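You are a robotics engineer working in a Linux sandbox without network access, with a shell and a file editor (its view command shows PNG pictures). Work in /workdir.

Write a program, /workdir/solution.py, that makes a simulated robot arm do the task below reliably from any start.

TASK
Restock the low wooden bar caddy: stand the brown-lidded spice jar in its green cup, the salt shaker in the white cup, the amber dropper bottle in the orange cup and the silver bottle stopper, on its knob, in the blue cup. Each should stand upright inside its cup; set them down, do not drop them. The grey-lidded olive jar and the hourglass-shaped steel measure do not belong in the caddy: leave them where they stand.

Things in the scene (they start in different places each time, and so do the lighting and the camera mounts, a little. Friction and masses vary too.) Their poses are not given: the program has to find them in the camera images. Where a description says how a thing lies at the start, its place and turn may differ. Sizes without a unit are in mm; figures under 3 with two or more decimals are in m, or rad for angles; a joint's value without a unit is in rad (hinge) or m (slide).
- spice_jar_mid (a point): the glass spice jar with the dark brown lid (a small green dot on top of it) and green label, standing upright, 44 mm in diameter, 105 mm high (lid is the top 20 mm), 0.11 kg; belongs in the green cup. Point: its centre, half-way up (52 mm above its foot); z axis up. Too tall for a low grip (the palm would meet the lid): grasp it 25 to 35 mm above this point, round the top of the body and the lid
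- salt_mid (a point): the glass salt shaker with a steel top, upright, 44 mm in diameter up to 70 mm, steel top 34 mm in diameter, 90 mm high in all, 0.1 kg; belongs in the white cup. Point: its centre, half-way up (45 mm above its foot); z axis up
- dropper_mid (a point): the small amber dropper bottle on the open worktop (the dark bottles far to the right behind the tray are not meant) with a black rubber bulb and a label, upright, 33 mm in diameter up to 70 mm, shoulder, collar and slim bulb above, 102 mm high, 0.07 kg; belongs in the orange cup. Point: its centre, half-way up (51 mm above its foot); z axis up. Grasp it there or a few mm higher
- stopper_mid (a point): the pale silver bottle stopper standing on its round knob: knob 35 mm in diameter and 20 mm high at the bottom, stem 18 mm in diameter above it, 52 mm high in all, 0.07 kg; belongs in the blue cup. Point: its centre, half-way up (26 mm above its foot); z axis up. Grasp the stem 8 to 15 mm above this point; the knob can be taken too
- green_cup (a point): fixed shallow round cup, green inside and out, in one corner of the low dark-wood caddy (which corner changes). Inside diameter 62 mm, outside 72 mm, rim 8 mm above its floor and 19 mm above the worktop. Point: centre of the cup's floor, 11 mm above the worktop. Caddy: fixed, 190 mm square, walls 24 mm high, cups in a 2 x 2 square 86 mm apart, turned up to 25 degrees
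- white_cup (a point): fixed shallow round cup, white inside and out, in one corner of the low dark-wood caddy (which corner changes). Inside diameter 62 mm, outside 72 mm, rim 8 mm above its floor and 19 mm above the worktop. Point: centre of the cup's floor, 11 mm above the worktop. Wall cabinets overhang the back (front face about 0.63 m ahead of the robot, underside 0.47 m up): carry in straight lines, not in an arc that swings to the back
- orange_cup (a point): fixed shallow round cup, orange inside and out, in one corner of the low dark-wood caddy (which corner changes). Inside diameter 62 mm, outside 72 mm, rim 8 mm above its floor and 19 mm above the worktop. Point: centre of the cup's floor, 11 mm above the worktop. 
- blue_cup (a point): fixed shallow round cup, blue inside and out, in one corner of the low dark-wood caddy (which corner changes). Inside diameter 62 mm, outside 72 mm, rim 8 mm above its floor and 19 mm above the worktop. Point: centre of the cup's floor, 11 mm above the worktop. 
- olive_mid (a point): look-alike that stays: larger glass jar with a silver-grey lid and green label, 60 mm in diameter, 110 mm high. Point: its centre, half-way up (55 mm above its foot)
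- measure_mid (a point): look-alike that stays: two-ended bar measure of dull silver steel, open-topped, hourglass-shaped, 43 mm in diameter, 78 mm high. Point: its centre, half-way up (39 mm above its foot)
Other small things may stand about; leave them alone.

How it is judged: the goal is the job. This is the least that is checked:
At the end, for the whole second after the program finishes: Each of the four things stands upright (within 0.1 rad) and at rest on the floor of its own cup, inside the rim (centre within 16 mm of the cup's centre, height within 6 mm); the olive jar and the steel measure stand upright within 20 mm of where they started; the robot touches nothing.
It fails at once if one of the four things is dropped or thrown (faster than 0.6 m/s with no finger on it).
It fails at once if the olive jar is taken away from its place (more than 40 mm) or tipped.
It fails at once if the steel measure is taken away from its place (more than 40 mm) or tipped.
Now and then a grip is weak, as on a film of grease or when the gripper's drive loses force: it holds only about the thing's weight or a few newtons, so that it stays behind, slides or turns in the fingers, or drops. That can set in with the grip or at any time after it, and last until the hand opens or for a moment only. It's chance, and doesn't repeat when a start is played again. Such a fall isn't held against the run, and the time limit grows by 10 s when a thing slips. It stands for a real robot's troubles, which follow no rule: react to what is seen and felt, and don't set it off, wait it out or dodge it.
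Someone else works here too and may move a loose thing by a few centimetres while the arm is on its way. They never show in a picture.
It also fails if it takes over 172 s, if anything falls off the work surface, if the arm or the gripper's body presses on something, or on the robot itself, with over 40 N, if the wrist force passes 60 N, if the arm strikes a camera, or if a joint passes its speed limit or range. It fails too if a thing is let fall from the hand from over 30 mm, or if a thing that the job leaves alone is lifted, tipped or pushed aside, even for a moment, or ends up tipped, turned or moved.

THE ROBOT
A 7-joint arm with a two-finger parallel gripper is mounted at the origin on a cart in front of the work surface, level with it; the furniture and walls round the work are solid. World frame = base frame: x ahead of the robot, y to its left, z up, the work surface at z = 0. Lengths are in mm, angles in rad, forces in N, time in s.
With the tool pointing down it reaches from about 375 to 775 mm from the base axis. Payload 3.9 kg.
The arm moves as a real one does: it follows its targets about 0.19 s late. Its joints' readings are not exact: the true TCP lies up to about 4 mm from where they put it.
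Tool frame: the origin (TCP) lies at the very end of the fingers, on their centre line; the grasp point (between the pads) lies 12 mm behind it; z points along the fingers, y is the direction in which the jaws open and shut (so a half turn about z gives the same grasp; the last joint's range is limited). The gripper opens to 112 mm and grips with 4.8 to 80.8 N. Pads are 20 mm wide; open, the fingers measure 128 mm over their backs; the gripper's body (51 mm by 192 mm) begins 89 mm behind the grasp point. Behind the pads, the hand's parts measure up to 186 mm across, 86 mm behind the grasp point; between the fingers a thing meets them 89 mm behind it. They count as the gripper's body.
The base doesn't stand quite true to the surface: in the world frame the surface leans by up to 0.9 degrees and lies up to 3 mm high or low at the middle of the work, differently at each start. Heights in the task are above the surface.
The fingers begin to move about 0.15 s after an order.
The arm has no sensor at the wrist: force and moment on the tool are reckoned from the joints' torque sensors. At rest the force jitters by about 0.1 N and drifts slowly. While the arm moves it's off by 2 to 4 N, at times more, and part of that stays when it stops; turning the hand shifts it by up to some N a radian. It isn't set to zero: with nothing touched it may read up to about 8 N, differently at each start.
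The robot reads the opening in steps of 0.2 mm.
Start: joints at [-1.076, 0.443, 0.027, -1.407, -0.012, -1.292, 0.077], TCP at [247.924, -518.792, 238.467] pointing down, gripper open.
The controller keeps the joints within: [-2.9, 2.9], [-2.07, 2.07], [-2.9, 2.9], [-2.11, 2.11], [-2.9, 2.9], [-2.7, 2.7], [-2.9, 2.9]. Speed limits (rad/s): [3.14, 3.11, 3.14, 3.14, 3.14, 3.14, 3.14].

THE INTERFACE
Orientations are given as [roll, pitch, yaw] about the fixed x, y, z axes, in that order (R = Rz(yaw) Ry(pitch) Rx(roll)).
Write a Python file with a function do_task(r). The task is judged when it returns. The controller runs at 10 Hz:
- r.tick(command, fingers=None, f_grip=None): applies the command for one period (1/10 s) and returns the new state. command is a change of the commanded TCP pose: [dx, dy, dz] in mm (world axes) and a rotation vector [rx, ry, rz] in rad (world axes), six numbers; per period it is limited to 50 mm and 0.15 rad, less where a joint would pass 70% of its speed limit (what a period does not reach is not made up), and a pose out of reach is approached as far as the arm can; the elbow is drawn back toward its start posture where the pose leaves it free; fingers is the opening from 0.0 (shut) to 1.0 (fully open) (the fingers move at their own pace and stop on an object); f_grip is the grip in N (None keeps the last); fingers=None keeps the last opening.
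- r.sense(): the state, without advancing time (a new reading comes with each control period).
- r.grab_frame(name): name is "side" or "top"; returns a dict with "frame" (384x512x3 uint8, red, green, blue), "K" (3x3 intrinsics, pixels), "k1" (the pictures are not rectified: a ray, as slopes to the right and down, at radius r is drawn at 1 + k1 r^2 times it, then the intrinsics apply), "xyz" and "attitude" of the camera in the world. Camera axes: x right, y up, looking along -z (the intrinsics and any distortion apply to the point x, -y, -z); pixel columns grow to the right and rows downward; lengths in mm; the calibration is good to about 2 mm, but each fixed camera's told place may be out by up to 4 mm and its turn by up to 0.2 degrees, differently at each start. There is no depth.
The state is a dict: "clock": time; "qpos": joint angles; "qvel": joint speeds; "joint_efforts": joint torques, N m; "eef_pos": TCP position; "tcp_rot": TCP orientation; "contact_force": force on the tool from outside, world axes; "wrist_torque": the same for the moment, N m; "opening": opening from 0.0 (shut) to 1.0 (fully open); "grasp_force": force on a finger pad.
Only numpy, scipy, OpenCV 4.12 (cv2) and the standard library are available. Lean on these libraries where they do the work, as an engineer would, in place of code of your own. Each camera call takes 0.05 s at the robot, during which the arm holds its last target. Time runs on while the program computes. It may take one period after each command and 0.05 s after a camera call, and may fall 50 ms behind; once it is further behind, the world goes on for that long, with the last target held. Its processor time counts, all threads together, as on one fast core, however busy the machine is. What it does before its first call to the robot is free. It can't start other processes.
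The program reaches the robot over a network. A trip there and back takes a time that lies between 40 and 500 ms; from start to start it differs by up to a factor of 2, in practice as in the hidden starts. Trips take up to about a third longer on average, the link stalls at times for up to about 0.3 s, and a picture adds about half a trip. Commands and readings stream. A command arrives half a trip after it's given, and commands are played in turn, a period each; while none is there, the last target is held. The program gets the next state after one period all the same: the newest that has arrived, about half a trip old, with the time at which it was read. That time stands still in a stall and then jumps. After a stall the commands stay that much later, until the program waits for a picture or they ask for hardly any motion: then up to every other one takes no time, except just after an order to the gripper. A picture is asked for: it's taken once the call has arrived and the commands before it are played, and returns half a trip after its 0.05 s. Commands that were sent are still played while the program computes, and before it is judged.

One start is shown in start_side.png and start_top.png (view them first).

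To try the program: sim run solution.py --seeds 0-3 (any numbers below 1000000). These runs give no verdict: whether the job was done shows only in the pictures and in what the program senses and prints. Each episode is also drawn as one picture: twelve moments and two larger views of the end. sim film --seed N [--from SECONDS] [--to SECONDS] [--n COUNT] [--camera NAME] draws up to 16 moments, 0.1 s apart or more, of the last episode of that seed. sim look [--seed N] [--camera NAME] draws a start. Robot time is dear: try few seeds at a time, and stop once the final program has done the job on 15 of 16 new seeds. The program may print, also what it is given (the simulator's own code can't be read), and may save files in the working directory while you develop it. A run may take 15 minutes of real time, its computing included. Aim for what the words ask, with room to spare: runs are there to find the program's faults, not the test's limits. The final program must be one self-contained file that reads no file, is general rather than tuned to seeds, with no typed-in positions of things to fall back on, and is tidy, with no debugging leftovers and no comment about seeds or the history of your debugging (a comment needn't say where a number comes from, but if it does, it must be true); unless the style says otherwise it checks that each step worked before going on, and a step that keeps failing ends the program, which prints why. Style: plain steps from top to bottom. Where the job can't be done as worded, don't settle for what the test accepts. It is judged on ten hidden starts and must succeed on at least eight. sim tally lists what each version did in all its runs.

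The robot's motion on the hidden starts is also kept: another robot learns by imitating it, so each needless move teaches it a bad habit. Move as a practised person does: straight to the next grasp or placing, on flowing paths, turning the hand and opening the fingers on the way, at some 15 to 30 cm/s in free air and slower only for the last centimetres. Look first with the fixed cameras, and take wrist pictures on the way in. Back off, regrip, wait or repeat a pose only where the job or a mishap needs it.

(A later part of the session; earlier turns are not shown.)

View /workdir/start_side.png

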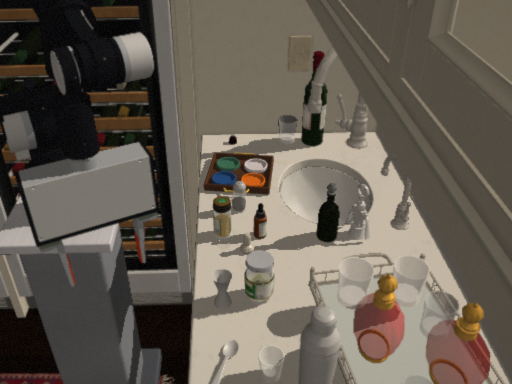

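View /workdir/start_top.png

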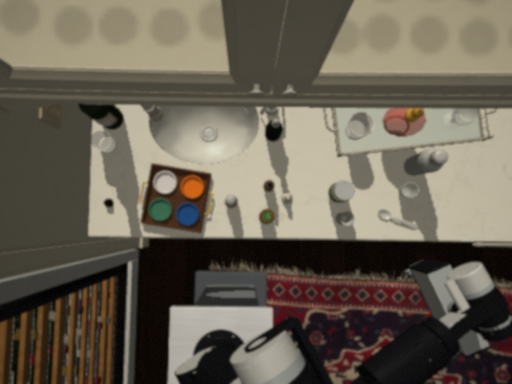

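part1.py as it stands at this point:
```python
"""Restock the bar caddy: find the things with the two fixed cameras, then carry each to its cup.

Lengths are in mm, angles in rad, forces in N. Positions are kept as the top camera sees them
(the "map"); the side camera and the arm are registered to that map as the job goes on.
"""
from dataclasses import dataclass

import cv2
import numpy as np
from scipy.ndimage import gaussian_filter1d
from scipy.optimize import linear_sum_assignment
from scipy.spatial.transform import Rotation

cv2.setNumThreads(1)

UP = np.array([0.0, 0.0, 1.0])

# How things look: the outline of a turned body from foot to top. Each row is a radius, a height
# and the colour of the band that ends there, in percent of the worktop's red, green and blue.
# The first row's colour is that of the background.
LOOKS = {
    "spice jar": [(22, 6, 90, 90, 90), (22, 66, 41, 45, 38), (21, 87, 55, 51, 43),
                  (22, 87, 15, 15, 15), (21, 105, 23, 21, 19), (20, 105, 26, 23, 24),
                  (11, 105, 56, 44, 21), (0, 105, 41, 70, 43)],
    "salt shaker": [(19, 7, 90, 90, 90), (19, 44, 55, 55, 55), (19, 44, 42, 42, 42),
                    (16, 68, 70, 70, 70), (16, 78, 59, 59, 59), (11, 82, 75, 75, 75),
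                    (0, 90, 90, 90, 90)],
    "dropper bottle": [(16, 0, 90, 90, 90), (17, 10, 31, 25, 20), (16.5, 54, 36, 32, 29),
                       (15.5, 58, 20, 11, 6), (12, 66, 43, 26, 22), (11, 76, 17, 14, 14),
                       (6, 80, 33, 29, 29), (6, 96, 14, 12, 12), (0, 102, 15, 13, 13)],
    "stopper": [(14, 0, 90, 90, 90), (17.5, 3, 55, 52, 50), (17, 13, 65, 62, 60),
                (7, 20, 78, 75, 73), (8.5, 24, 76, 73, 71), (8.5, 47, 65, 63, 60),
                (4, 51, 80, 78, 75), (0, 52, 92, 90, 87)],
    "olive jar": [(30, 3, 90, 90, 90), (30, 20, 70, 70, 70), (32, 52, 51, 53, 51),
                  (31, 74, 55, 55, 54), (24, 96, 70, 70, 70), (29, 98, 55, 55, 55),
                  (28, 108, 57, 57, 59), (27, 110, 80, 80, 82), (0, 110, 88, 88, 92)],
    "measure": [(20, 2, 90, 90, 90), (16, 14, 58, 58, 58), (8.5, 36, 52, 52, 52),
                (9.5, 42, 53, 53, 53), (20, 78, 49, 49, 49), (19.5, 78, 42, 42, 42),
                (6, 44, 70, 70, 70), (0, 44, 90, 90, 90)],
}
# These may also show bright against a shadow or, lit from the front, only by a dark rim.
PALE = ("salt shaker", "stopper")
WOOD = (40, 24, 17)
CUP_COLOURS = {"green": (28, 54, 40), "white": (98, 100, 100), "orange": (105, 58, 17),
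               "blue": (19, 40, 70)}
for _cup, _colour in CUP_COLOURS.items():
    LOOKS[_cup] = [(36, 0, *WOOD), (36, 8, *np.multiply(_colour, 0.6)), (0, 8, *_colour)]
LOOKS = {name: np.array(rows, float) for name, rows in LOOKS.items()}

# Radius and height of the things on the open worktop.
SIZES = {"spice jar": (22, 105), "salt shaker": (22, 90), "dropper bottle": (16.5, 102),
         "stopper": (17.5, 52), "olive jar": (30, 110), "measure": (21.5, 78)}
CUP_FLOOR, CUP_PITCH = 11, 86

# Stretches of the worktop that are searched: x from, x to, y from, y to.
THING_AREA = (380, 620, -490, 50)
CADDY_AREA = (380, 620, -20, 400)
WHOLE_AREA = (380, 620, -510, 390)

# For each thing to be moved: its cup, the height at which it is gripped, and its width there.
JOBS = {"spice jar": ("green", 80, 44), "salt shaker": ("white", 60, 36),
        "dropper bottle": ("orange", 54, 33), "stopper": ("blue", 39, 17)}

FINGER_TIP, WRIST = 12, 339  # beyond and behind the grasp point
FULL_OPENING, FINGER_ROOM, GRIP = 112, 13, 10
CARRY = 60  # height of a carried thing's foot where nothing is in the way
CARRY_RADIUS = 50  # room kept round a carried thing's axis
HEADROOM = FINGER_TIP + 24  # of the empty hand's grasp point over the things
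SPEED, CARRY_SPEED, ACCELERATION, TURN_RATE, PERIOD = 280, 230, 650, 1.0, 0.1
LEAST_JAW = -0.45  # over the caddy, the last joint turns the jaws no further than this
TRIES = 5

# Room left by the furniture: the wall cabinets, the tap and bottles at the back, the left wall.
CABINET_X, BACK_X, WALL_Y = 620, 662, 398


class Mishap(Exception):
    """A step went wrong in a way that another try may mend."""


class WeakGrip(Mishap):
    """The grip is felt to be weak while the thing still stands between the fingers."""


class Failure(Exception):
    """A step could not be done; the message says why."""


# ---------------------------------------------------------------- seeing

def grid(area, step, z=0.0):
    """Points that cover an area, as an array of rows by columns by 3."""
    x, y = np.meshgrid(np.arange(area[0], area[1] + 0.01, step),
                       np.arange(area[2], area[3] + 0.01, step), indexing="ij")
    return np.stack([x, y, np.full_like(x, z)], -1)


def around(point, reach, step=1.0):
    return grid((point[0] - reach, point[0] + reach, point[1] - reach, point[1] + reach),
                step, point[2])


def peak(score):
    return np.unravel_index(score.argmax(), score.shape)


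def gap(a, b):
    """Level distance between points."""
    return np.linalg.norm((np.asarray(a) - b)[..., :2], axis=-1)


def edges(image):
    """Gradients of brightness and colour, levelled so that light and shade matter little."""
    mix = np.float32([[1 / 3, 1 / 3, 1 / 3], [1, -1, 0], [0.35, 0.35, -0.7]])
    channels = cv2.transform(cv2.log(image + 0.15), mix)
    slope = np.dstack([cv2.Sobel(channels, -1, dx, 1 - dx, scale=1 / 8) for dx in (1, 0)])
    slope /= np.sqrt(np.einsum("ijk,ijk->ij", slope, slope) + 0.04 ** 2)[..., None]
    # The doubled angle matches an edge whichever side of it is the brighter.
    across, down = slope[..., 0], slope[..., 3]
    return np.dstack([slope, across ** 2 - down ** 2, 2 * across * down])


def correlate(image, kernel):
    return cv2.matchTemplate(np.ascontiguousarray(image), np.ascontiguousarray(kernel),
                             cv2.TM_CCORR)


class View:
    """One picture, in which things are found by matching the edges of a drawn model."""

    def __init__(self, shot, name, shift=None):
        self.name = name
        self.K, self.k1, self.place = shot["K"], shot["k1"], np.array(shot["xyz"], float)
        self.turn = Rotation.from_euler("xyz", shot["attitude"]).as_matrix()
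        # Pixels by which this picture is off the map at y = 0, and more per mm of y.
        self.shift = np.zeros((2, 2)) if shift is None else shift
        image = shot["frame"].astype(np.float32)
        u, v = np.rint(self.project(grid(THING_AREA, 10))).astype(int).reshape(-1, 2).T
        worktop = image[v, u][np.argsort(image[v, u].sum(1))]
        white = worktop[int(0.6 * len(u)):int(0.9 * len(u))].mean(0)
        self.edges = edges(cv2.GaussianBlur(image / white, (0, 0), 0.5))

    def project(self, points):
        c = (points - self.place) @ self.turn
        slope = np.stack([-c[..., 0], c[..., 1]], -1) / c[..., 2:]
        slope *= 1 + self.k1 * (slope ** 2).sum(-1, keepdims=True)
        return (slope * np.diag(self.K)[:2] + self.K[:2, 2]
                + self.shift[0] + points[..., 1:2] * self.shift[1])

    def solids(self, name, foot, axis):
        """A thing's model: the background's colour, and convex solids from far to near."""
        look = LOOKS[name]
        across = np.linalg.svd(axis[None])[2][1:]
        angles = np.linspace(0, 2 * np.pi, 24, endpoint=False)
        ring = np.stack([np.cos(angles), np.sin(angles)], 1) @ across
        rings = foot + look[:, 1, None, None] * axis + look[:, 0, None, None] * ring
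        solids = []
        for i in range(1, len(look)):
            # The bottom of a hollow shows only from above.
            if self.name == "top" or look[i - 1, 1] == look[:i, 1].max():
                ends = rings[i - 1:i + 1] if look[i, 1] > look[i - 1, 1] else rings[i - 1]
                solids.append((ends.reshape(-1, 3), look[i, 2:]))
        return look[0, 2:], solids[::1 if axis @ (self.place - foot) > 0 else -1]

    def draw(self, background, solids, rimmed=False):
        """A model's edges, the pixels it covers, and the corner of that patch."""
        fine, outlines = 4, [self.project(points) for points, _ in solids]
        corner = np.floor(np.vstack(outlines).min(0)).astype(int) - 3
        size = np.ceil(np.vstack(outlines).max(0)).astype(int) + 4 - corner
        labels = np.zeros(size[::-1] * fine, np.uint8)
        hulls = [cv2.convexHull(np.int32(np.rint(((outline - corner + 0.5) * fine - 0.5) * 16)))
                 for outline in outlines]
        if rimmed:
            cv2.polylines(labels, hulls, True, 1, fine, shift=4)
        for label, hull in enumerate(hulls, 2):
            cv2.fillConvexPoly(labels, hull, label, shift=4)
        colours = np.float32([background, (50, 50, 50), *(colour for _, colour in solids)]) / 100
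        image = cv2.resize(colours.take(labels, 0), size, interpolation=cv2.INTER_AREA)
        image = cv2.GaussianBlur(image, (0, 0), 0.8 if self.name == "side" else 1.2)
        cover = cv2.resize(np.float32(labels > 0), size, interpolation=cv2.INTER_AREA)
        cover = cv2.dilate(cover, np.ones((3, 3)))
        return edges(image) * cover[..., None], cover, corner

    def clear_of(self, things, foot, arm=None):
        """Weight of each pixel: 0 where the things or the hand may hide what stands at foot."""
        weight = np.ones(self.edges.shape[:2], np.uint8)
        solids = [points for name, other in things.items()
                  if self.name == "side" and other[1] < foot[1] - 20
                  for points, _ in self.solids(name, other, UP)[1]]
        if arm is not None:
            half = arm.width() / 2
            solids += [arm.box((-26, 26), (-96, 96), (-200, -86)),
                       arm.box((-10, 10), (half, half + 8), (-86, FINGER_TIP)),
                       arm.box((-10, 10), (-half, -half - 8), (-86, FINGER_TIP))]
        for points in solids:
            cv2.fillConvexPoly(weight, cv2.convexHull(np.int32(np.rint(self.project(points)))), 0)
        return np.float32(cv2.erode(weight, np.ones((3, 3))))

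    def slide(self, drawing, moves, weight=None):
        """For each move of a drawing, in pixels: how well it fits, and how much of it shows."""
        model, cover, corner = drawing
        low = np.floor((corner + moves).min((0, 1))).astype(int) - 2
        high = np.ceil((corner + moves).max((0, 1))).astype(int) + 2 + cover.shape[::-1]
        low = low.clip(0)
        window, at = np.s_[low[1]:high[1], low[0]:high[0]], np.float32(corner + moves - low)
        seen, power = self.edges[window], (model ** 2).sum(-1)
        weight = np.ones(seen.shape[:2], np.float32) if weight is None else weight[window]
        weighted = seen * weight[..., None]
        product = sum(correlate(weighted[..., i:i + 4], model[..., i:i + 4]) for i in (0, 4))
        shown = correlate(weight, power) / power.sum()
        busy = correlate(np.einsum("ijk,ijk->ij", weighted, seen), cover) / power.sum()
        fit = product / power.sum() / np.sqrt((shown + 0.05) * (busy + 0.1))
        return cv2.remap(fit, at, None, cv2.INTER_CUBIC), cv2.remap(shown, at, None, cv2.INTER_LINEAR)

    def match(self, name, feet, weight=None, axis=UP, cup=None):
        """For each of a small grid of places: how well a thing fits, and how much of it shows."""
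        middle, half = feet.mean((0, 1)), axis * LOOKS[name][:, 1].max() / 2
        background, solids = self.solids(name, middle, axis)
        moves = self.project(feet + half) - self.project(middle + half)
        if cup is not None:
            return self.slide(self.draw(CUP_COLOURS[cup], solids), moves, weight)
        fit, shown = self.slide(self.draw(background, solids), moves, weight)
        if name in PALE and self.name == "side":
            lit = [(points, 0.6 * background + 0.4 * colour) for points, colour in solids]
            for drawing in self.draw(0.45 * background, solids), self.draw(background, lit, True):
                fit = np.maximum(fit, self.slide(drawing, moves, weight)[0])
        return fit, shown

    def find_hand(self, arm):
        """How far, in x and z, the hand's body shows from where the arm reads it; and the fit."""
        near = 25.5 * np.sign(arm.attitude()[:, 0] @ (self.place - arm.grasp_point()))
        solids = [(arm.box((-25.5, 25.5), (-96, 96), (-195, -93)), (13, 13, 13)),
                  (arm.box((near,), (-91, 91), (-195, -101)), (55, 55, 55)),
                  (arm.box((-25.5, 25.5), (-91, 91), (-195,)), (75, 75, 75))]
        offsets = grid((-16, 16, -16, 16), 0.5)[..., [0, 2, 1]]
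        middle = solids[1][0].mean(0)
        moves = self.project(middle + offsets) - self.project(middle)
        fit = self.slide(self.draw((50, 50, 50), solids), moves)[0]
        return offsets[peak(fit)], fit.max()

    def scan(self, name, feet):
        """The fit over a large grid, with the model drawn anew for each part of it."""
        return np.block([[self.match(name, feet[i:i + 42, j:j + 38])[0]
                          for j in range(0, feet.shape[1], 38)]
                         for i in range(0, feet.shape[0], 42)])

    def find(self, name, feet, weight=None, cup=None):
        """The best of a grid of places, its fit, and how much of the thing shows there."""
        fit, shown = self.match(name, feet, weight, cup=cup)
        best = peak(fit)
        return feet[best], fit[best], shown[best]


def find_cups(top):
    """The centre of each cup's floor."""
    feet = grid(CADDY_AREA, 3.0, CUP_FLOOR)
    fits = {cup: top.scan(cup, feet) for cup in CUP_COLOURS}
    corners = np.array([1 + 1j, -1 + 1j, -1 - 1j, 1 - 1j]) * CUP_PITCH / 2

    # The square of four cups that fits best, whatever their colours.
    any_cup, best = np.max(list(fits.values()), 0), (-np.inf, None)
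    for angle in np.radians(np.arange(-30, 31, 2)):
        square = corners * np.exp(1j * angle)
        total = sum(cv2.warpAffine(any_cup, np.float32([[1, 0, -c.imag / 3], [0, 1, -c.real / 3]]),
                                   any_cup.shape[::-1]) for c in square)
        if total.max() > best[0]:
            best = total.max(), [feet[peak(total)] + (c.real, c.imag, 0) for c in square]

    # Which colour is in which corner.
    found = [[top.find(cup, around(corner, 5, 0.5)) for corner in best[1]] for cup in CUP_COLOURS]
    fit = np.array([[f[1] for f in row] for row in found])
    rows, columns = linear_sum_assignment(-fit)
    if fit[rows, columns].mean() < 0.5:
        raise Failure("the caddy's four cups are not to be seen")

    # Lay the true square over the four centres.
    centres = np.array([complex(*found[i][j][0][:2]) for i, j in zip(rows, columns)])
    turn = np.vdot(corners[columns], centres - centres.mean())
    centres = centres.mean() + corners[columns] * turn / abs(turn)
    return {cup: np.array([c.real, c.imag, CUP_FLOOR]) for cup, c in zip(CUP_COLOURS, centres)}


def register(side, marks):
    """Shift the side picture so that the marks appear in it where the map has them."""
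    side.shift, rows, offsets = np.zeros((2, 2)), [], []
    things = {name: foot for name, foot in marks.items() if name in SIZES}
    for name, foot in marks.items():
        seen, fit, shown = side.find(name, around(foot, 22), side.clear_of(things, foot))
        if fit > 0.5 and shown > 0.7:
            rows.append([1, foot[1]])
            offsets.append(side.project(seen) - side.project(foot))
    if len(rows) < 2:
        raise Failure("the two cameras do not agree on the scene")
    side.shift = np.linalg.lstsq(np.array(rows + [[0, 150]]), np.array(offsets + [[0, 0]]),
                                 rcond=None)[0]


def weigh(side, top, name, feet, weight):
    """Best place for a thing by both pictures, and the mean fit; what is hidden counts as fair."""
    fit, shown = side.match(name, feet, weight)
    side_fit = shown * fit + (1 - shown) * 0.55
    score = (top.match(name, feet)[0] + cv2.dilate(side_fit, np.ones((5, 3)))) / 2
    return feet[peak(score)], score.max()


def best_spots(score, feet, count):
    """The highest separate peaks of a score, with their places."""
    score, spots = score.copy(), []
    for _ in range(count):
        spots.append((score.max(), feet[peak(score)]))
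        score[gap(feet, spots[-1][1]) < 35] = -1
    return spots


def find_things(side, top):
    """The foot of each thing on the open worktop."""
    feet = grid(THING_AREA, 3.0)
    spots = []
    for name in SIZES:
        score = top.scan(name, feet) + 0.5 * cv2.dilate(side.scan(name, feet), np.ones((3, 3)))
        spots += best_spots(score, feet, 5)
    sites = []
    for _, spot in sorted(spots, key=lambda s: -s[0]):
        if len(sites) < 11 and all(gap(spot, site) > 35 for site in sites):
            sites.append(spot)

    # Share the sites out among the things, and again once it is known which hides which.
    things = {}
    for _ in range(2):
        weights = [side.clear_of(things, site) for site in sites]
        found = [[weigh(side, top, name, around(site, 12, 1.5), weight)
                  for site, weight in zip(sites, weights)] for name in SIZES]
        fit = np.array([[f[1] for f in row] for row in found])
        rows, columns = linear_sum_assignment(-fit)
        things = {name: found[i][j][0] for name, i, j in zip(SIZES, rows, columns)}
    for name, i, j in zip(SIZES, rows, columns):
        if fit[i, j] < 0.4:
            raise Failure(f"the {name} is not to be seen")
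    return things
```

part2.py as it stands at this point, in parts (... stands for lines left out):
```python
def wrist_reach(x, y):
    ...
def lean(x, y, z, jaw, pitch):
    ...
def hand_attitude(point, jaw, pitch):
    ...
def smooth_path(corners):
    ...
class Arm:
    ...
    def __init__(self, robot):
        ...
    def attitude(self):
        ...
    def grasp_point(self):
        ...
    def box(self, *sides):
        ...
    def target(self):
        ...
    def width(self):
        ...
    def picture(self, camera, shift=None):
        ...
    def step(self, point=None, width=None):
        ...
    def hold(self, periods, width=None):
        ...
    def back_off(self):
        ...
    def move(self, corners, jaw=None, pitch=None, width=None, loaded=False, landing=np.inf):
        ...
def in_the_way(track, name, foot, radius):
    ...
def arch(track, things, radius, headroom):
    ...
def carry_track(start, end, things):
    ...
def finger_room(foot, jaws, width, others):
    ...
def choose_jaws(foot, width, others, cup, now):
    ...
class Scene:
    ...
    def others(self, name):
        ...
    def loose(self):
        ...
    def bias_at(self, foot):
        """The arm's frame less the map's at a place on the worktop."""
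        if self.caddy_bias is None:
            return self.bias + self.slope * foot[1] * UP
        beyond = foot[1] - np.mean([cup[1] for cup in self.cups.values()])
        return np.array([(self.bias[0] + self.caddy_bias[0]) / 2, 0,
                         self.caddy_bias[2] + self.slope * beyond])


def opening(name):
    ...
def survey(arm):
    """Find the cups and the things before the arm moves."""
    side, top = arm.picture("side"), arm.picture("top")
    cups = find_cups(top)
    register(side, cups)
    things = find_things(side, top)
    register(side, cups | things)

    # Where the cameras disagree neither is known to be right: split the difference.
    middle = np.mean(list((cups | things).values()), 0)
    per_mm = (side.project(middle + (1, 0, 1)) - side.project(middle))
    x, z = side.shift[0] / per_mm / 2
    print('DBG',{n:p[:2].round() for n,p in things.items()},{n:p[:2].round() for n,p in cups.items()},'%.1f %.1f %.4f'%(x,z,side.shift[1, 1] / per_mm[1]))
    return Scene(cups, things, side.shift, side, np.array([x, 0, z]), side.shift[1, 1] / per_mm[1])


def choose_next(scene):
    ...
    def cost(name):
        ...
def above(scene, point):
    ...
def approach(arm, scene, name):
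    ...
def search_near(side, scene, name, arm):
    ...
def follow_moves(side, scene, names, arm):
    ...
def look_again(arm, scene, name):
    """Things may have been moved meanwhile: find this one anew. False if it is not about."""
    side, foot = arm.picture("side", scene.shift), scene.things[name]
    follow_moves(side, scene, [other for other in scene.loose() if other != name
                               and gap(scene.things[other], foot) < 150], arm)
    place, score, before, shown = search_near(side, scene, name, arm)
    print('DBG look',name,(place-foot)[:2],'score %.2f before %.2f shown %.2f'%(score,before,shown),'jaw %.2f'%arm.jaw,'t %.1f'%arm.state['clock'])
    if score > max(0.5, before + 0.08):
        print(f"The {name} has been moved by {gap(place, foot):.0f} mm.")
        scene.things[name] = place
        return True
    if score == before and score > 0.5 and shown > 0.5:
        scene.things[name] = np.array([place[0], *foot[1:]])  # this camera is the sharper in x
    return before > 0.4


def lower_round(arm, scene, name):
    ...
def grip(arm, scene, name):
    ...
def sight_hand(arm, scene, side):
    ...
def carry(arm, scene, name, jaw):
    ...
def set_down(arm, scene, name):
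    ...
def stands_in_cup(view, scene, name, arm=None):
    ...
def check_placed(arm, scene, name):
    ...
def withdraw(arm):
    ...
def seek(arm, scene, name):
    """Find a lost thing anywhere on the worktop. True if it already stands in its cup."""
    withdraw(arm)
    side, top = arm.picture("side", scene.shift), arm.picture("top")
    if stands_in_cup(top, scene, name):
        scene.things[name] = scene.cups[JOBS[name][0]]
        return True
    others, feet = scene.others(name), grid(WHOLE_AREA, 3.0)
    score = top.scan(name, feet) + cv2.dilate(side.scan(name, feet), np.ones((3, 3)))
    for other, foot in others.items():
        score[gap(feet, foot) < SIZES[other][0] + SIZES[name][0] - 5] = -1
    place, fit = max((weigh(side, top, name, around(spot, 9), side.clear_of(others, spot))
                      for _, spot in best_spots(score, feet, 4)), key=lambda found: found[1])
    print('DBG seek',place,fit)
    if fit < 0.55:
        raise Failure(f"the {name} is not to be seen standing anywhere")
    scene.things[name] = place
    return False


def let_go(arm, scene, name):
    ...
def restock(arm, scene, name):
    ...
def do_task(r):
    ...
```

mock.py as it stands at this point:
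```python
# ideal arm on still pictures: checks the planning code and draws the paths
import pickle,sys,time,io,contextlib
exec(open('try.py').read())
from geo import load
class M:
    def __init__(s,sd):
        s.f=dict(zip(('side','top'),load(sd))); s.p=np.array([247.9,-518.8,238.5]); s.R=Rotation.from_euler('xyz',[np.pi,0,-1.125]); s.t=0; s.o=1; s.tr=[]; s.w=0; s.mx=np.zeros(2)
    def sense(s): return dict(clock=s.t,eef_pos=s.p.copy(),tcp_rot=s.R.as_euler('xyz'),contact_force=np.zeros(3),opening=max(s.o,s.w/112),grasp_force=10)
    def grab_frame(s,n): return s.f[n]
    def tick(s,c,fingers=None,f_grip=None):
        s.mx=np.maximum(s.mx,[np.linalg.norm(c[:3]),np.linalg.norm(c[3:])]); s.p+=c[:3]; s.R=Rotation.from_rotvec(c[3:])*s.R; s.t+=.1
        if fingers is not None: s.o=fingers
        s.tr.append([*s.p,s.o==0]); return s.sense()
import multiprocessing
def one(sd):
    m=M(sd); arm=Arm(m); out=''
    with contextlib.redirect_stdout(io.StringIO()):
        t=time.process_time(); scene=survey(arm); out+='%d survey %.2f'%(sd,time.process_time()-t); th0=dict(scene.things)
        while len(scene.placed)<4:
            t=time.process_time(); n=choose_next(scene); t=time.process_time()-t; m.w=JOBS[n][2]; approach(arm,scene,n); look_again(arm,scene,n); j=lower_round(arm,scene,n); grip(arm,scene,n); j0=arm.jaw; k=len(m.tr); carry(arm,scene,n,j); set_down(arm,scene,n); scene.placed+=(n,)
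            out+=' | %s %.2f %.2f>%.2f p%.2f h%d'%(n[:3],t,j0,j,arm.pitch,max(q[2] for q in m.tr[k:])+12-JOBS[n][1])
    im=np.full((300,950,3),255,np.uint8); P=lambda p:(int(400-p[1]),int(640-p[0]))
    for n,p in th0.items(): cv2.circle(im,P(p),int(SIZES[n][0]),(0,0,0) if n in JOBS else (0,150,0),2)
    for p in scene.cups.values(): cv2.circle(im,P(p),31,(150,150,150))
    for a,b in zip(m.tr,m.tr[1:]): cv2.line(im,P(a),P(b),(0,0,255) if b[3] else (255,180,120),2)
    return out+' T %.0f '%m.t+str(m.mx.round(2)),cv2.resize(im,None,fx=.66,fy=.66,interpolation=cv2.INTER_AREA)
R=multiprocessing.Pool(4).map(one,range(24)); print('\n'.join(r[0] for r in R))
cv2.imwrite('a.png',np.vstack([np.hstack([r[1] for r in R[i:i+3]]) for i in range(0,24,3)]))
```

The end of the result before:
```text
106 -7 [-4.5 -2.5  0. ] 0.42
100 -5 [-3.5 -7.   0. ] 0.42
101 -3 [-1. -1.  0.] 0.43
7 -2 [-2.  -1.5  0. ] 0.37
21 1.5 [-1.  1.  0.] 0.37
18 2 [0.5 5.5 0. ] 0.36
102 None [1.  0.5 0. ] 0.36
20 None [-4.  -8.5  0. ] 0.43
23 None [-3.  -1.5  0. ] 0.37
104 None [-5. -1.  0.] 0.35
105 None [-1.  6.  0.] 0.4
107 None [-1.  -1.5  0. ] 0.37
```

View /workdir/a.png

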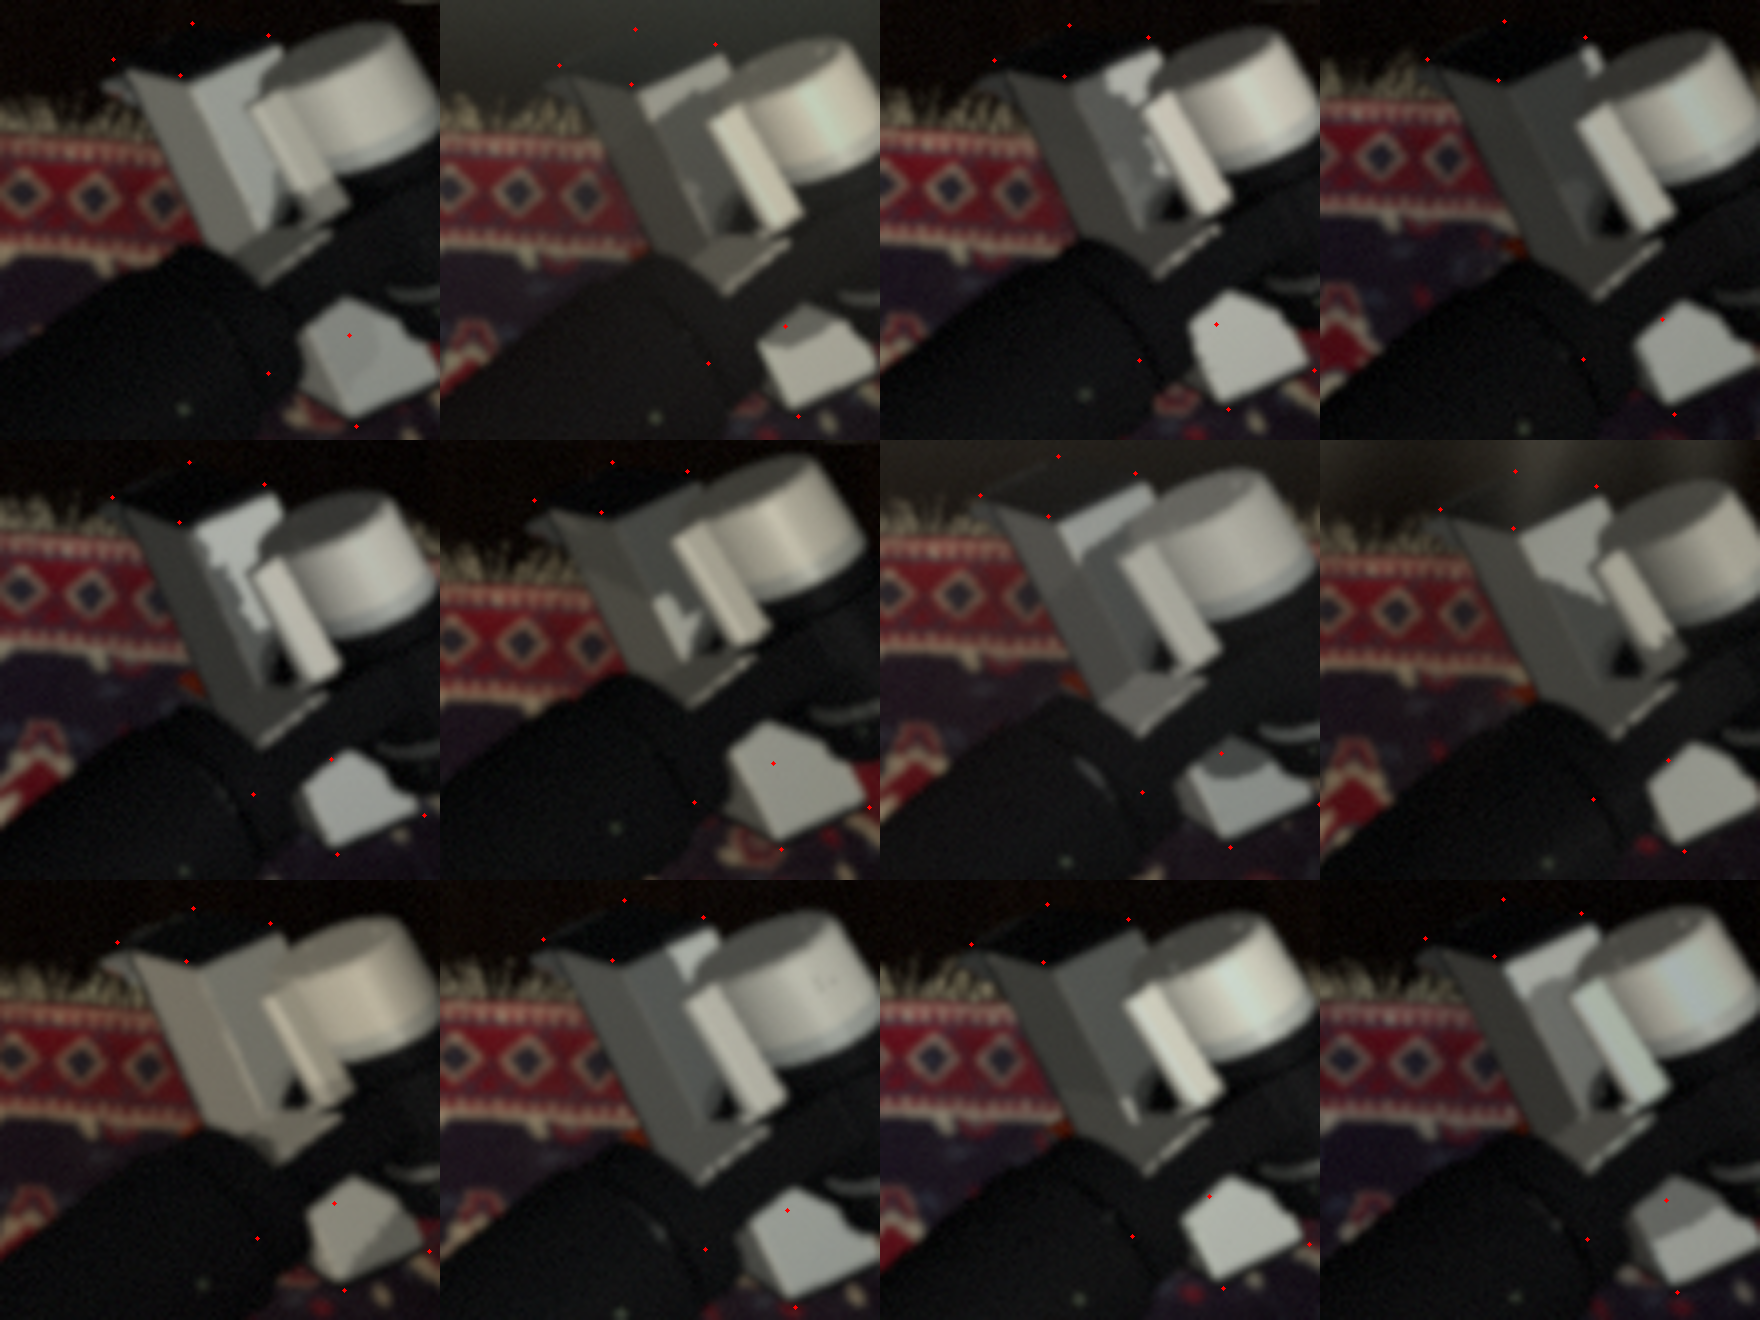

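```bash
cd /workdir; python - <<'E'
def rep(a,b):
    global s
    assert s.count(a)==1,(a,s.count(a)); s=s.replace(a,b)
s=open('part1.py').read()
rep('"""How far, in x and z, the hand\'s body shows from where the arm reads it; and the fit."""','"""How far, across the picture, the hand\'s body is from the arm\'s reading; and the fit."""')
rep('''        offsets = grid((-16, 16, -16, 16), 0.5)[..., [0, 2, 1]]
''','''        offsets, background = grid((-16, 16, -16, 16), 0.5), (15, 15, 15)
        if self.name == "side":
            offsets, background = offsets[..., [0, 2, 1]], (50, 50, 50)
''')
rep('self.draw((50, 50, 50), solids)','self.draw(background, solids)')
open('part1.py','w').write(s)
s=open('part2.py').read()
rep('''    print('DBG',{n:p''','''    # The hand, where it shows from above, tells most of the error in y.
    offset, fit = top.find_hand(arm)
    y = -0.7 * offset[1] if fit > 0.25 else 0.0
    print('DBG hand',offset,fit)
    print('DBG',{n:p''')
rep('np.array([x, 0, z])','np.array([x, y, z])')
rep('self.caddy_bias[0]) / 2, 0,','self.caddy_bias[0]) / 2, self.bias[1],')
rep('''    if score == before and score > 0.5 and shown > 0.5:
        scene.things[name] = np.array([place[0], *foot[1:]])  # this camera is the sharper in x
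''','''    if score == before and score > 0.5 and shown > 0.6:
        scene.things[name] = foot + (1, 0.5, 0) * (place - foot)  # this camera is sharpest in x
''')
rep('''    score = top.scan(name, feet) + cv2.dilate(side.scan(name, feet), np.ones((3, 3)))
''','''    for floor in scene.cups.values():
        feet[gap(feet, floor) < 55, 2] = CUP_FLOOR
    score = top.scan(name, feet) + cv2.dilate(side.scan(name, feet), np.ones((3, 3)))
''')
open('part2.py','w').write(s)
E
cat part1.py part2.py > try.py; cat > t9.py <<'E'
exec(open('mock.py').read().split('import multiprocessing')[0])
import multiprocessing
def one(sd):
    m=M(sd); arm=Arm(m); out=str(sd); buf=io.StringIO()
    with contextlib.redirect_stdout(buf):
        scene=survey(arm); out+=' y%.1f'%scene.bias[1]
        for n in JOBS:
            p=scene.things[n]; t=time.process_time()
            try: r=seek(arm,scene,n); out+=' | %s %.0f %.2f'%(r,gap(p,scene.things[n]),float(buf.getvalue().split()[-1]))
            except Failure: out+=' | FAIL %.2f'%float(buf.getvalue().split()[-1])
            scene.things[n]=p
    return out+' %.1fs'%(time.process_time()-t)
print('\n'.join(multiprocessing.Pool(4).map(one,range(24))))
E
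OMP_NUM_THREADS=1 python t9.py; grep -v DBG try.py | sed -n '/- moving/,$p'
```

```text
0 y0.3 | False 1 0.83 | False 0 0.78 | False 2 0.87 | False 3 0.84 0.3s
1 y-3.1 | False 2 0.77 | False 0 0.77 | False 1 0.83 | False 1 0.84 0.3s
2 y-0.0 | False 1 0.81 | False 2 0.61 | False 1 0.79 | False 2 0.70 0.3s
3 y3.5 | False 2 0.82 | False 1 0.82 | False 0 0.90 | False 0 0.83 0.3s
4 y-2.4 | False 1 0.82 | False 1 0.79 | False 1 0.88 | False 1 0.88 0.3s
5 y-1.0 | False 2 0.79 | False 2 0.82 | False 4 0.86 | False 1 0.84 0.3s
6 y2.4 | False 0 0.84 | False 1 0.81 | False 0 0.87 | False 0 0.82 0.3s
7 y0.7 | False 2 0.80 | False 1 0.85 | False 3 0.88 | False 2 0.89 0.3s
8 y1.8 | False 1 0.84 | False 1 0.81 | False 1 0.87 | False 1 0.88 0.3s
9 y-1.8 | False 1 0.86 | False 2 0.81 | False 2 0.87 | False 1 0.82 0.3s
10 y-1.0 | False 0 0.78 | False 0 0.78 | False 1 0.82 | False 0 0.79 0.3s
11 y1.4 | False 2 0.79 | False 1 0.74 | False 0 0.85 | False 1 0.70 0.3s
12 y-2.4 | False 1 0.85 | False 0 0.79 | False 1 0.86 | False 0 0.90 0.3s
13 y1.0 | False 1 0.82 | False 1 0.81 | False 3 0.86 | False 2 0.90 0.3s
14 y-1.4 | False 1 0.80 | False 0 0.60 | False 2 0.78 | False 1 0.80 0.4s
15 y-0.7 | False 2 0.82 | False 2 0.82 | False 1 0.86 | False 2 0.74 0.4s
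16 y2.4 | False 1 0.83 | False 1 0.77 | False 1 0.87 | False 0 0.88 0.3s
17 y-0.7 | False 2 0.82 | False 1 0.76 | False 3 0.85 | False 1 0.80 0.3s
18 y-3.8 | False 0 0.81 | False 1 0.76 | False 3 0.82 | False 2 0.86 0.3s
19 y-3.8 | False 0 0.82 | False 3 0.76 | False 2 0.76 | False 2 0.84 0.3s
20 y5.6 | False 2 0.76 | False 1 0.58 | False 2 0.73 | FAIL 0.54 0.3s
21 y-1.0 | False 0 0.83 | False 1 0.78 | False 1 0.85 | False 0 0.85 0.3s
22 y1.8 | False 0 0.80 | False 1 0.79 | False 1 0.88 | False 2 0.85 0.4s
23 y1.0 | False 0 0.81 | False 0 0.63 | False 1 0.84 | False 1 0.56 0.3s
# ---------------------------------------------------------------- moving

def wrist_reach(x, y):
    """Largest x and y of the wrist's motor, a drum that juts out to the left of the arm."""
    bearing = np.arctan2(y, x) + np.arcsin(39 / np.hypot(x, y))
    sin, cos = np.sin(bearing), np.cos(bearing)
    return x + np.maximum(-110 * sin, 30 * sin) + 35 * cos, y + 110 * cos + 35 * abs(sin)


def lean(x, y, z, jaw, pitch):
    """The hand's lean about y that keeps the wrist off the cabinets and the elbow off its stop."""
    x, y = x + WRIST * np.sin(pitch) * np.sin(jaw), y - WRIST * np.sin(pitch) * np.cos(jaw)
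    z = z + WRIST * np.cos(pitch)
    too_far = (wrist_reach(x, y)[0] - CABINET_X).clip(0) * np.clip((z - 415) / 26, 0, 1)
    too_near = (440 - np.sqrt(x ** 2 + y ** 2 + (z - 277) ** 2)).clip(0)
    return 1.15 * (too_near - too_far) / WRIST


def hand_attitude(point, jaw, pitch):
    """The hand pointing down, its jaws at an angle to x, pitched about the line of the jaws."""
    return (Rotation.from_euler("y", lean(*point, jaw, pitch))
            * Rotation.from_euler("xyz", [np.pi, pitch, jaw - np.pi / 2]))


def smooth_path(corners):
    """Points about 1 mm apart along a polyline whose corners are rounded."""
    corners = np.array(corners, float)
    along = np.r_[0, np.cumsum(np.linalg.norm(np.diff(corners, axis=0), axis=1))]
    steps = np.linspace(0, along[-1], int(along[-1]) + 3)
    path = np.stack([np.interp(steps, along, c) for c in corners.T], 1)
    padded = np.pad(path, ((70, 70), (0, 0)), "reflect", reflect_type="odd")
    return gaussian_filter1d(padded, 16, axis=0)[70:-70]


class Arm:
    """Streams the hand along smooth paths. Points are those of the grasp point, in the map."""

    def __init__(self, robot):
        self.robot, self.state = robot, robot.sense()
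        self.bias = np.zeros(3)  # the arm's frame less the map's
        self.tcp, self.turn = self.state["eef_pos"].copy(), Rotation.from_matrix(self.attitude())
        self.jaw, self.pitch = self.state["tcp_rot"][2] + np.pi / 2, 0.0
        self.idle_force = self.state["contact_force"].copy()

    def attitude(self):
        return Rotation.from_euler("xyz", self.state["tcp_rot"]).as_matrix()

    def grasp_point(self):
        return self.state["eef_pos"] - FINGER_TIP * self.attitude()[:, 2] - self.bias

    def box(self, *sides):
        """Corners of a box fixed to the hand, given by its extents from the grasp point."""
        corners = np.stack(np.meshgrid(*sides), -1).reshape(-1, 3)
        return self.grasp_point() + corners @ self.attitude().T

    def target(self):
        return self.tcp - FINGER_TIP * self.turn.apply(UP) - self.bias

    def width(self):
        return self.state["opening"] * FULL_OPENING

    def picture(self, camera, shift=None):
        shot = self.robot.grab_frame(camera)
        self.state = self.robot.sense()
        return View(shot, camera, shift)

    def step(self, point=None, width=None):
        """One period: aim for a point, or hold still, and perhaps set the fingers."""
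        command = np.zeros(6)
        if point is not None:
            turn = hand_attitude(point, self.jaw, self.pitch)
            tcp = point + self.bias + FINGER_TIP * turn.apply(UP)
            command = np.r_[tcp - self.tcp, (turn * self.turn.inv()).as_rotvec()]
            self.tcp, self.turn = tcp, turn
        fingers = None if width is None else width / FULL_OPENING
        clock = self.state["clock"]
        self.state = self.robot.tick(command, fingers=fingers, f_grip=GRIP)
        self.fresh = self.state["clock"] > clock + PERIOD / 3  # not so while the link stalls

    def hold(self, periods, width=None):
        for _ in range(periods):
            self.step(width=width)

    def back_off(self):
        """Take the target back to a little above where the hand was stopped."""
        point = self.grasp_point() + 5 * UP
        for _ in range(6):
            away = point - self.target()
            self.step(point - away * max(1 - 25 / (np.linalg.norm(away) + 1e-6), 0))

    def move(self, corners, jaw=None, pitch=None, width=None, loaded=False, landing=np.inf):
        """Go by way of the corners, turning the hand and setting the fingers once under way.

        loaded says that a thing is in the hand; landing is the speed at the very end.
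        """
        path = smooth_path([self.target(), *corners])
        piece = np.linalg.norm(np.diff(path, axis=0), axis=1) + 1e-6
        along = np.r_[0, np.cumsum(piece)]

        # The hand turns while it travels level, and has done so well before the end.
        start = np.array([self.jaw, self.pitch])
        end = np.array([self.jaw if jaw is None else jaw, self.pitch if pitch is None else pitch])
        level = np.r_[0, np.cumsum(gap(path[1:], path[:-1]))]
        progress = level / level[-1] / 0.7 if level[-1] > 100 else along / min(along[-1], 25)
        share = (1 - np.cos(np.pi * progress.clip(0, 1))) / 2
        angles = start + share[:, None] * (end - start)

        # As fast as the bends, the turning and the acceleration allow.
        heading = np.diff(path, axis=0) / piece[:, None]
        bend = np.r_[0, np.linalg.norm(np.diff(heading, axis=0), axis=1) / piece[1:], 0]
        swing = np.c_[angles, 3 * lean(*path.T, *angles.T)]
        turning = np.linalg.norm(np.gradient(swing, along, axis=0), axis=1)
        speed = np.min([np.sqrt(ACCELERATION / (bend + 1e-9)), TURN_RATE / (turning + 1e-9),
                        landing + 4 * (along[-1] - along)], 0)
        speed = speed.clip(0, CARRY_SPEED if loaded else SPEED)
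        speed[[0, -1]] = 0
        gain = 2 * ACCELERATION * along
        squared = np.minimum.accumulate(speed ** 2 - gain) + gain
        squared = np.minimum.accumulate((squared + gain)[::-1])[::-1] - gain
        speed = np.sqrt(squared.clip(1e-6))
        times = np.r_[0, np.cumsum(2 * piece / (speed[1:] + speed[:-1]))]

        lifting = path[1, 2] > path[0, 2]
        for time in np.linspace(0, times[-1], int(times[-1] / PERIOD) + 2)[1:]:
            *point, self.jaw, self.pitch, done = (np.interp(time, times, column) for column in
                                                  (*path.T, *angles.T, share))
            self.step(np.array(point), width if done > 0.1 else None)
            if loaded and self.width() < 5:
                raise Mishap("it slipped from the fingers")
            if loaded and self.state["grasp_force"] < 0.6 * GRIP and lifting and time < 2.5 * PERIOD:
                self.step(path[0])
                raise WeakGrip("the grip has gone weak")
            if np.linalg.norm(self.state["contact_force"] - self.idle_force) > (38 if loaded else 30):
                self.back_off()
                raise Mishap("the hand met something on its way")


def in_the_way(track, name, foot, radius):
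    """Which points of a level track (the last axis but one) pass too near a standing thing."""
    distance = gap(track, foot)
    at_ends = np.minimum(distance[..., :1], distance[..., -1:])
    return distance < np.minimum(SIZES[name][0] + radius, at_ends - 2)


def arch(track, things, radius, headroom):
    """A track raised, like a taut string, to clear the things in its way by the headroom."""
    along = np.r_[0, np.cumsum(gap(track[1:], track[:-1]))]
    height = track[:, 2].copy()
    for name, foot in things.items():
        top = foot[2] + SIZES[name][1] + headroom
        height = np.where(in_the_way(track, name, foot, radius), np.maximum(height, top), height)
    hull = []
    for at, z in zip(along, height):
        while len(hull) > 1 and ((hull[-1][0] - hull[-2][0]) * (z - hull[-2][1])
                                 >= (hull[-1][1] - hull[-2][1]) * (at - hull[-2][0])):
            hull.pop()
        hull.append((at, z))
    return np.c_[track[:, :2], np.interp(along, *np.transpose(hull))]


def carry_track(start, end, things):
    """The shortest low way for a carried thing: straight, or with one bend to pass others by.

    Returns the track and its length, with a charge for each thing that must still be climbed.
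    """
    bends = grid((400, 565, min(start[1], end[1]), max(start[1], end[1])), 12.5,
                 (start[2] + end[2]) / 2).reshape(-1, 3)
    bends = np.vstack([(start + end) / 2, bends])
    tracks = np.concatenate([np.linspace(start, bends, 50, endpoint=False, axis=1),
                             np.linspace(bends, end, 50, axis=1)], axis=1)
    cost = gap(bends, start) + gap(bends, end) + 5 * (np.arange(len(bends)) > 0)
    for name, foot in things.items():
        cost += SIZES[name][1] * in_the_way(tracks, name, foot, CARRY_RADIUS).any(1)
    return tracks[cost.argmin()], cost.min()


def finger_room(foot, jaws, width, others):
    """For each angle of the jaws, the least gap between the open fingers and the other things."""
    room = np.full(len(jaws), np.inf)
    for name, other in others.items():
        local = complex(*(other - foot)[:2]) * np.exp(-1j * jaws)
        outside = np.hypot((abs(local.real) - width / 2 - 9).clip(0), (abs(local.imag) - 10).clip(0))
        room = np.minimum(room, outside - SIZES[name][0])
    return room


def choose_jaws(foot, width, others, cup, now):
    """Angles of the jaws for taking a thing and for setting it down, and the hand's pitch.

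    Jaws along x are best: the side camera then sees between the fingers, and measures the very
    direction in which they centre the thing.
    """
    jaws = np.radians(np.arange(-75, 106, 3))
    reach_x = 96 * abs(np.cos(jaws)) + 26 * abs(np.sin(jaws))
    reach_y = 96 * abs(np.sin(jaws)) + 26 * abs(np.cos(jaws))
    cost = (abs(jaws) + 0.3 * abs(jaws - now) + (LEAST_JAW - jaws).clip(0)
            + 0.015 * (16 - finger_room(foot, jaws, width, others)).clip(0) ** 2
            + 0.3 * (foot[0] + reach_x - BACK_X).clip(0))
    take = jaws[cost.argmin()]
    excess = max(wrist_reach(*cup[:2])[1] - WALL_Y, 0)
    allowed = (jaws > LEAST_JAW) & (cup[1] + reach_y < WALL_Y) & ((abs(jaws) < 0.8) | (excess == 0))
    put = jaws[(abs(jaws - take) + 9 * ~allowed).argmin()]
    return take, put, excess / WRIST / max(np.cos(put), 0.5)


# ---------------------------------------------------------------- the job

@dataclass
class Scene:
    cups: dict                # the centre of each cup's floor
    things: dict              # the foot of each thing
    shift: np.ndarray         # the side camera's offset from the map
    first_view: View          # the side picture of the start
    bias: np.ndarray          # the arm's frame less the map's, at y = 0, by the cameras alone
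    slope: float              # how the worktop rises with y
    caddy_bias: np.ndarray = None  # the arm's frame less the map's at the caddy, once measured
    placed: tuple = ()

    def others(self, name):
        return {other: foot for other, foot in self.things.items() if other != name}

    def loose(self):
        return [name for name in self.things if name not in self.placed]

    def bias_at(self, foot):
        """The arm's frame less the map's at a place on the worktop."""
        if self.caddy_bias is None:
            return self.bias + self.slope * foot[1] * UP
        beyond = foot[1] - np.mean([cup[1] for cup in self.cups.values()])
        return np.array([(self.bias[0] + self.caddy_bias[0]) / 2, self.bias[1],
                         self.caddy_bias[2] + self.slope * beyond])


def opening(name):
    """How far the fingers open to go round a thing."""
    return JOBS[name][2] + 2 * FINGER_ROOM


def survey(arm):
    """Find the cups and the things before the arm moves."""
    side, top = arm.picture("side"), arm.picture("top")
    cups = find_cups(top)
    register(side, cups)
    things = find_things(side, top)
    register(side, cups | things)

    # Where the cameras disagree neither is known to be right: split the difference.
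    middle = np.mean(list((cups | things).values()), 0)
    per_mm = (side.project(middle + (1, 0, 1)) - side.project(middle))
    x, z = side.shift[0] / per_mm / 2
    # The hand, where it shows from above, tells most of the error in y.
    offset, fit = top.find_hand(arm)
    y = -0.7 * offset[1] if fit > 0.25 else 0.0
    return Scene(cups, things, side.shift, side, np.array([x, y, z]), side.shift[1, 1] / per_mm[1])


def choose_next(scene):
    """The thing that is in plain sight, has room round it, and has least in its way."""
    def cost(name):
        foot, cup, others = scene.things[name], scene.cups[JOBS[name][0]], scene.others(name)
        side = scene.first_view
        shown = side.find(name, around(foot, 1), side.clear_of(others, foot))[2]
        room = finger_room(foot, np.radians([-30, 0, 30]), opening(name), others).max()
        detour = carry_track(foot, cup, others)[1] - gap(foot, cup)
        return 8 * max(0.7 - shown, 0) + 0.1 * max(15 - room, 0) + (detour - cup[1]) / 100
    return min((name for name in JOBS if name not in scene.placed), key=cost)


def above(scene, point):
    """The point, raised until the fingers clear whatever stands there."""
    tops = [foot[2] + SIZES[name][1] + HEADROOM for name, foot in scene.things.items()
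            if gap(foot, point) < SIZES[name][0] + 62]
    return point * (1, 1, 0) + max([point[2], *tops]) * UP


def approach(arm, scene, name):
    """Bring the open hand over the thing."""
    foot = scene.things[name]
    jaw, _, pitch = choose_jaws(foot, opening(name), scene.others(name),
                                scene.cups[JOBS[name][0]], arm.jaw)
    arm.bias = scene.bias_at(foot)
    track = np.linspace(above(scene, arm.target()), above(scene, foot), 100)
    arm.move(arch(track, scene.things, 68, HEADROOM), jaw, pitch, opening(name))


def search_near(side, scene, name, arm):
    """Seek a thing round its last place.

    Returns the likeliest place, its score, the last place's score, and how much shows there.
    """
    foot, others = scene.things[name], scene.others(name)
    feet = around(foot, 50)
    fit, shown = side.match(name, feet, side.clear_of(others, foot, arm))
    score = shown * fit + (1 - shown) * 0.35
    unmoved = gap(feet, foot) < 7
    score[unmoved] += 0.08
    for other, place in others.items():
        score[gap(feet, place) < SIZES[name][0] + SIZES[other][0] - 5] = 0
    best = peak(score)
    return feet[best], score[best], score[unmoved].max(), shown[best]


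def follow_moves(side, scene, names, arm):
    """Note which of the named things have plainly been moved."""
    for name in names:
        place, score, before, shown = search_near(side, scene, name, arm)
        if score > max(0.5, before + 0.15) and shown > 0.6:
            print(f"The {name} has been moved by {gap(place, scene.things[name]):.0f} mm.")
            scene.things[name] = place


def look_again(arm, scene, name):
    """Things may have been moved meanwhile: find this one anew. False if it is not about."""
    side, foot = arm.picture("side", scene.shift), scene.things[name]
    follow_moves(side, scene, [other for other in scene.loose() if other != name
                               and gap(scene.things[other], foot) < 150], arm)
    place, score, before, shown = search_near(side, scene, name, arm)
    if score > max(0.5, before + 0.08):
        print(f"The {name} has been moved by {gap(place, foot):.0f} mm.")
        scene.things[name] = place
        return True
    if score == before and score > 0.5 and shown > 0.6:
        scene.things[name] = foot + (1, 0.5, 0) * (place - foot)  # this camera is sharpest in x
    return before > 0.4


def lower_round(arm, scene, name):
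    """Lower the open fingers round the thing. Returns the jaws' angle for setting it down."""
    cup, height, _ = JOBS[name]
    foot = scene.things[name]
    jaw, put, pitch = choose_jaws(foot, opening(name), scene.others(name), scene.cups[cup], arm.jaw)
    arm.move([above(scene, foot) - 8 * UP, foot + (height - 1.5) * UP], jaw, pitch, landing=45)
    return put


def grip(arm, scene, name):
    """Shut the fingers and feel that they hold the thing."""
    _, height, width = JOBS[name]
    arm.bias = scene.bias_at(scene.things[name])
    for period in range(20):
        before = arm.width()
        # Aim a little higher, lest the arm, still settling, press the gripped thing down.
        arm.step(scene.things[name] + height * UP, width=0)
        if period > 3 and arm.width() < width + 10 and abs(before - arm.width()) < 0.5 and arm.fresh:
            break
    if abs(arm.width() - width) > 4:
        raise Mishap(f"the fingers shut to {arm.width():.0f} mm, not {width} mm")
    if arm.state["grasp_force"] < 0.6 * GRIP:
        raise WeakGrip("the grip is weak")


def sight_hand(arm, scene, side):
    """Register the arm to the map by where its hand shows, at rest over the caddy."""
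    offset, fit = side.find_hand(arm)
    if fit > 0.4:
        arm.bias = scene.caddy_bias = arm.bias - offset


def carry(arm, scene, name, jaw):
    """Lift the thing and bring it down to just above its cup's floor."""
    cup, height, _ = JOBS[name]
    others, goal = scene.others(name), scene.cups[cup] + height * UP
    arm.bias = scene.bias_at(goal) if scene.caddy_bias is None else scene.caddy_bias
    # Straight up until the finger tips are past the top of a thing that stays behind.
    lift = max(SIZES[name][1] - height + FINGER_TIP + 18, CARRY)
    track, _ = carry_track(arm.target() + lift * UP, goal + (CARRY - CUP_FLOOR) * UP, others)
    corners = arch(track, others, CARRY_RADIUS, height + 32)
    if scene.caddy_bias is None:
        arm.move(corners, jaw, loaded=True, landing=40)
        arm.hold(3)
        sight_hand(arm, scene, arm.picture("side", scene.shift))
        corners = [goal + 25 * UP]
    arm.move([*corners, goal + 5 * UP], jaw, loaded=True, landing=25)


def set_down(arm, scene, name):
    """Lower the thing until the cup's floor is felt, and let go."""
    cup, height, _ = JOBS[name]
    goal = scene.cups[cup] + height * UP
    forces = []
    for _ in range(80):
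        now, target = arm.grasp_point()[2], arm.target()[2]
        forces.append(arm.state["contact_force"][2])
        if forces[-1] > min(np.median(forces) + 4.5, arm.idle_force[2] + 10) or now < goal[2] - 12:
            break
        if arm.width() < 5:
            raise Mishap("it slipped from the fingers")
        # Creep down, never far ahead of the arm: its readings come late.
        arm.step(goal * (1, 1, 0) + np.clip(min(now - 6, goal[2] - 3), target - 1.4, target) * UP)
    arm.step(goal * (1, 1, 0) + min(now + 0.3, target + 4) * UP, opening(name))
    arm.hold(2)
    scene.things[name] = scene.cups[cup]


def stands_in_cup(view, scene, name, arm=None):
    """False if a picture shows the thing's cup without the thing upright in it."""
    cup = JOBS[name][0]
    floor = scene.cups[cup]
    weight = view.clear_of(scene.others(name), floor, arm)
    seen, fit, shown = view.find(name, around(floor, 14), weight, cup)
    return shown < 0.5 or fit > (0.15 if view.name == "side" else 0.3)


def check_placed(arm, scene, name):
    """See that the thing stands in its cup, and whether the others are still where they were."""
    side = arm.picture("side", scene.shift)
    if not stands_in_cup(side, scene, name, arm):
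        raise Mishap("it does not stand in its cup")
    follow_moves(side, scene, [other for other in scene.loose() if other != name], arm)


def withdraw(arm):
    """Rise, and draw back over the cart to where the hand hides nothing."""
    start = arm.target() * (1, 1, 0) + max(arm.target()[2], 160) * UP
    arm.move([start, np.array([295, 235 if start[1] > -100 else -280, 250])])


def seek(arm, scene, name):
    """Find a lost thing anywhere on the worktop. True if it already stands in its cup."""
    withdraw(arm)
    side, top = arm.picture("side", scene.shift), arm.picture("top")
    if stands_in_cup(top, scene, name):
        scene.things[name] = scene.cups[JOBS[name][0]]
        return True
    others, feet = scene.others(name), grid(WHOLE_AREA, 3.0)
    for floor in scene.cups.values():
        feet[gap(feet, floor) < 55, 2] = CUP_FLOOR
    score = top.scan(name, feet) + cv2.dilate(side.scan(name, feet), np.ones((3, 3)))
    for other, foot in others.items():
        score[gap(feet, foot) < SIZES[other][0] + SIZES[name][0] - 5] = -1
    place, fit = max((weigh(side, top, name, around(spot, 9), side.clear_of(others, spot))
                      for _, spot in best_spots(score, feet, 4)), key=lambda found: found[1])
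    if fit < 0.55:
        raise Failure(f"the {name} is not to be seen standing anywhere")
    scene.things[name] = place
    return False


def let_go(arm, scene, name):
    """After a mishap: open the hand, unless that would drop the thing."""
    holding = 5 < arm.width() < JOBS[name][2] + 10
    if holding and arm.grasp_point()[2] > scene.things[name][2] + JOBS[name][1] + 20:
        raise Failure(f"the way is blocked, and the {name} is still in the hand")
    if holding:
        for _ in range(15):
            arm.step(width=opening(name))
            if arm.width() > JOBS[name][2] + 5:
                break


def restock(arm, scene, name):
    """Put one thing in its cup, trying again after a mishap."""
    in_reach, lost = False, False
    for _ in range(TRIES):
        try:
            if lost and seek(arm, scene, name):
                return
            if not in_reach:
                approach(arm, scene, name)
                # A thing just found by both cameras is trusted even if this look is unsure.
                if not look_again(arm, scene, name) and not lost:
                    print(f"The {name} is not where it was.")
                    lost = True
                    continue
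                jaw = lower_round(arm, scene, name)
            grip(arm, scene, name)
            carry(arm, scene, name, jaw)
            set_down(arm, scene, name)
            check_placed(arm, scene, name)
            return
        except Mishap as mishap:
            print(f"Trouble with the {name}: {mishap}.")
            foot = scene.things[name]
            in_reach = isinstance(mishap, WeakGrip)
            lost = gap(arm.grasp_point(), foot) > 45 or gap(foot, scene.cups[JOBS[name][0]]) < 1
            let_go(arm, scene, name)
    raise Failure(f"the {name} is not in its cup after {TRIES} tries")


def do_task(r):
    arm = Arm(r)
    try:
        scene = survey(arm)
        for _ in range(3):
            while len(scene.placed) < len(JOBS):
                name = choose_next(scene)
                restock(arm, scene, name)
                scene.placed += (name,)
            withdraw(arm)
            top = arm.picture("top")
            scene.placed = tuple(name for name in JOBS if stands_in_cup(top, scene, name))
            if len(scene.placed) == len(JOBS):
                print("All four things stand in their cups.")
                return
            scene.placed += tuple(name for name in JOBS
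                                  if name not in scene.placed and seek(arm, scene, name))
        raise Failure("the things do not stay in their cups")
    except (Failure, Mishap) as trouble:
        print(f"Stopped: {trouble}.")
```

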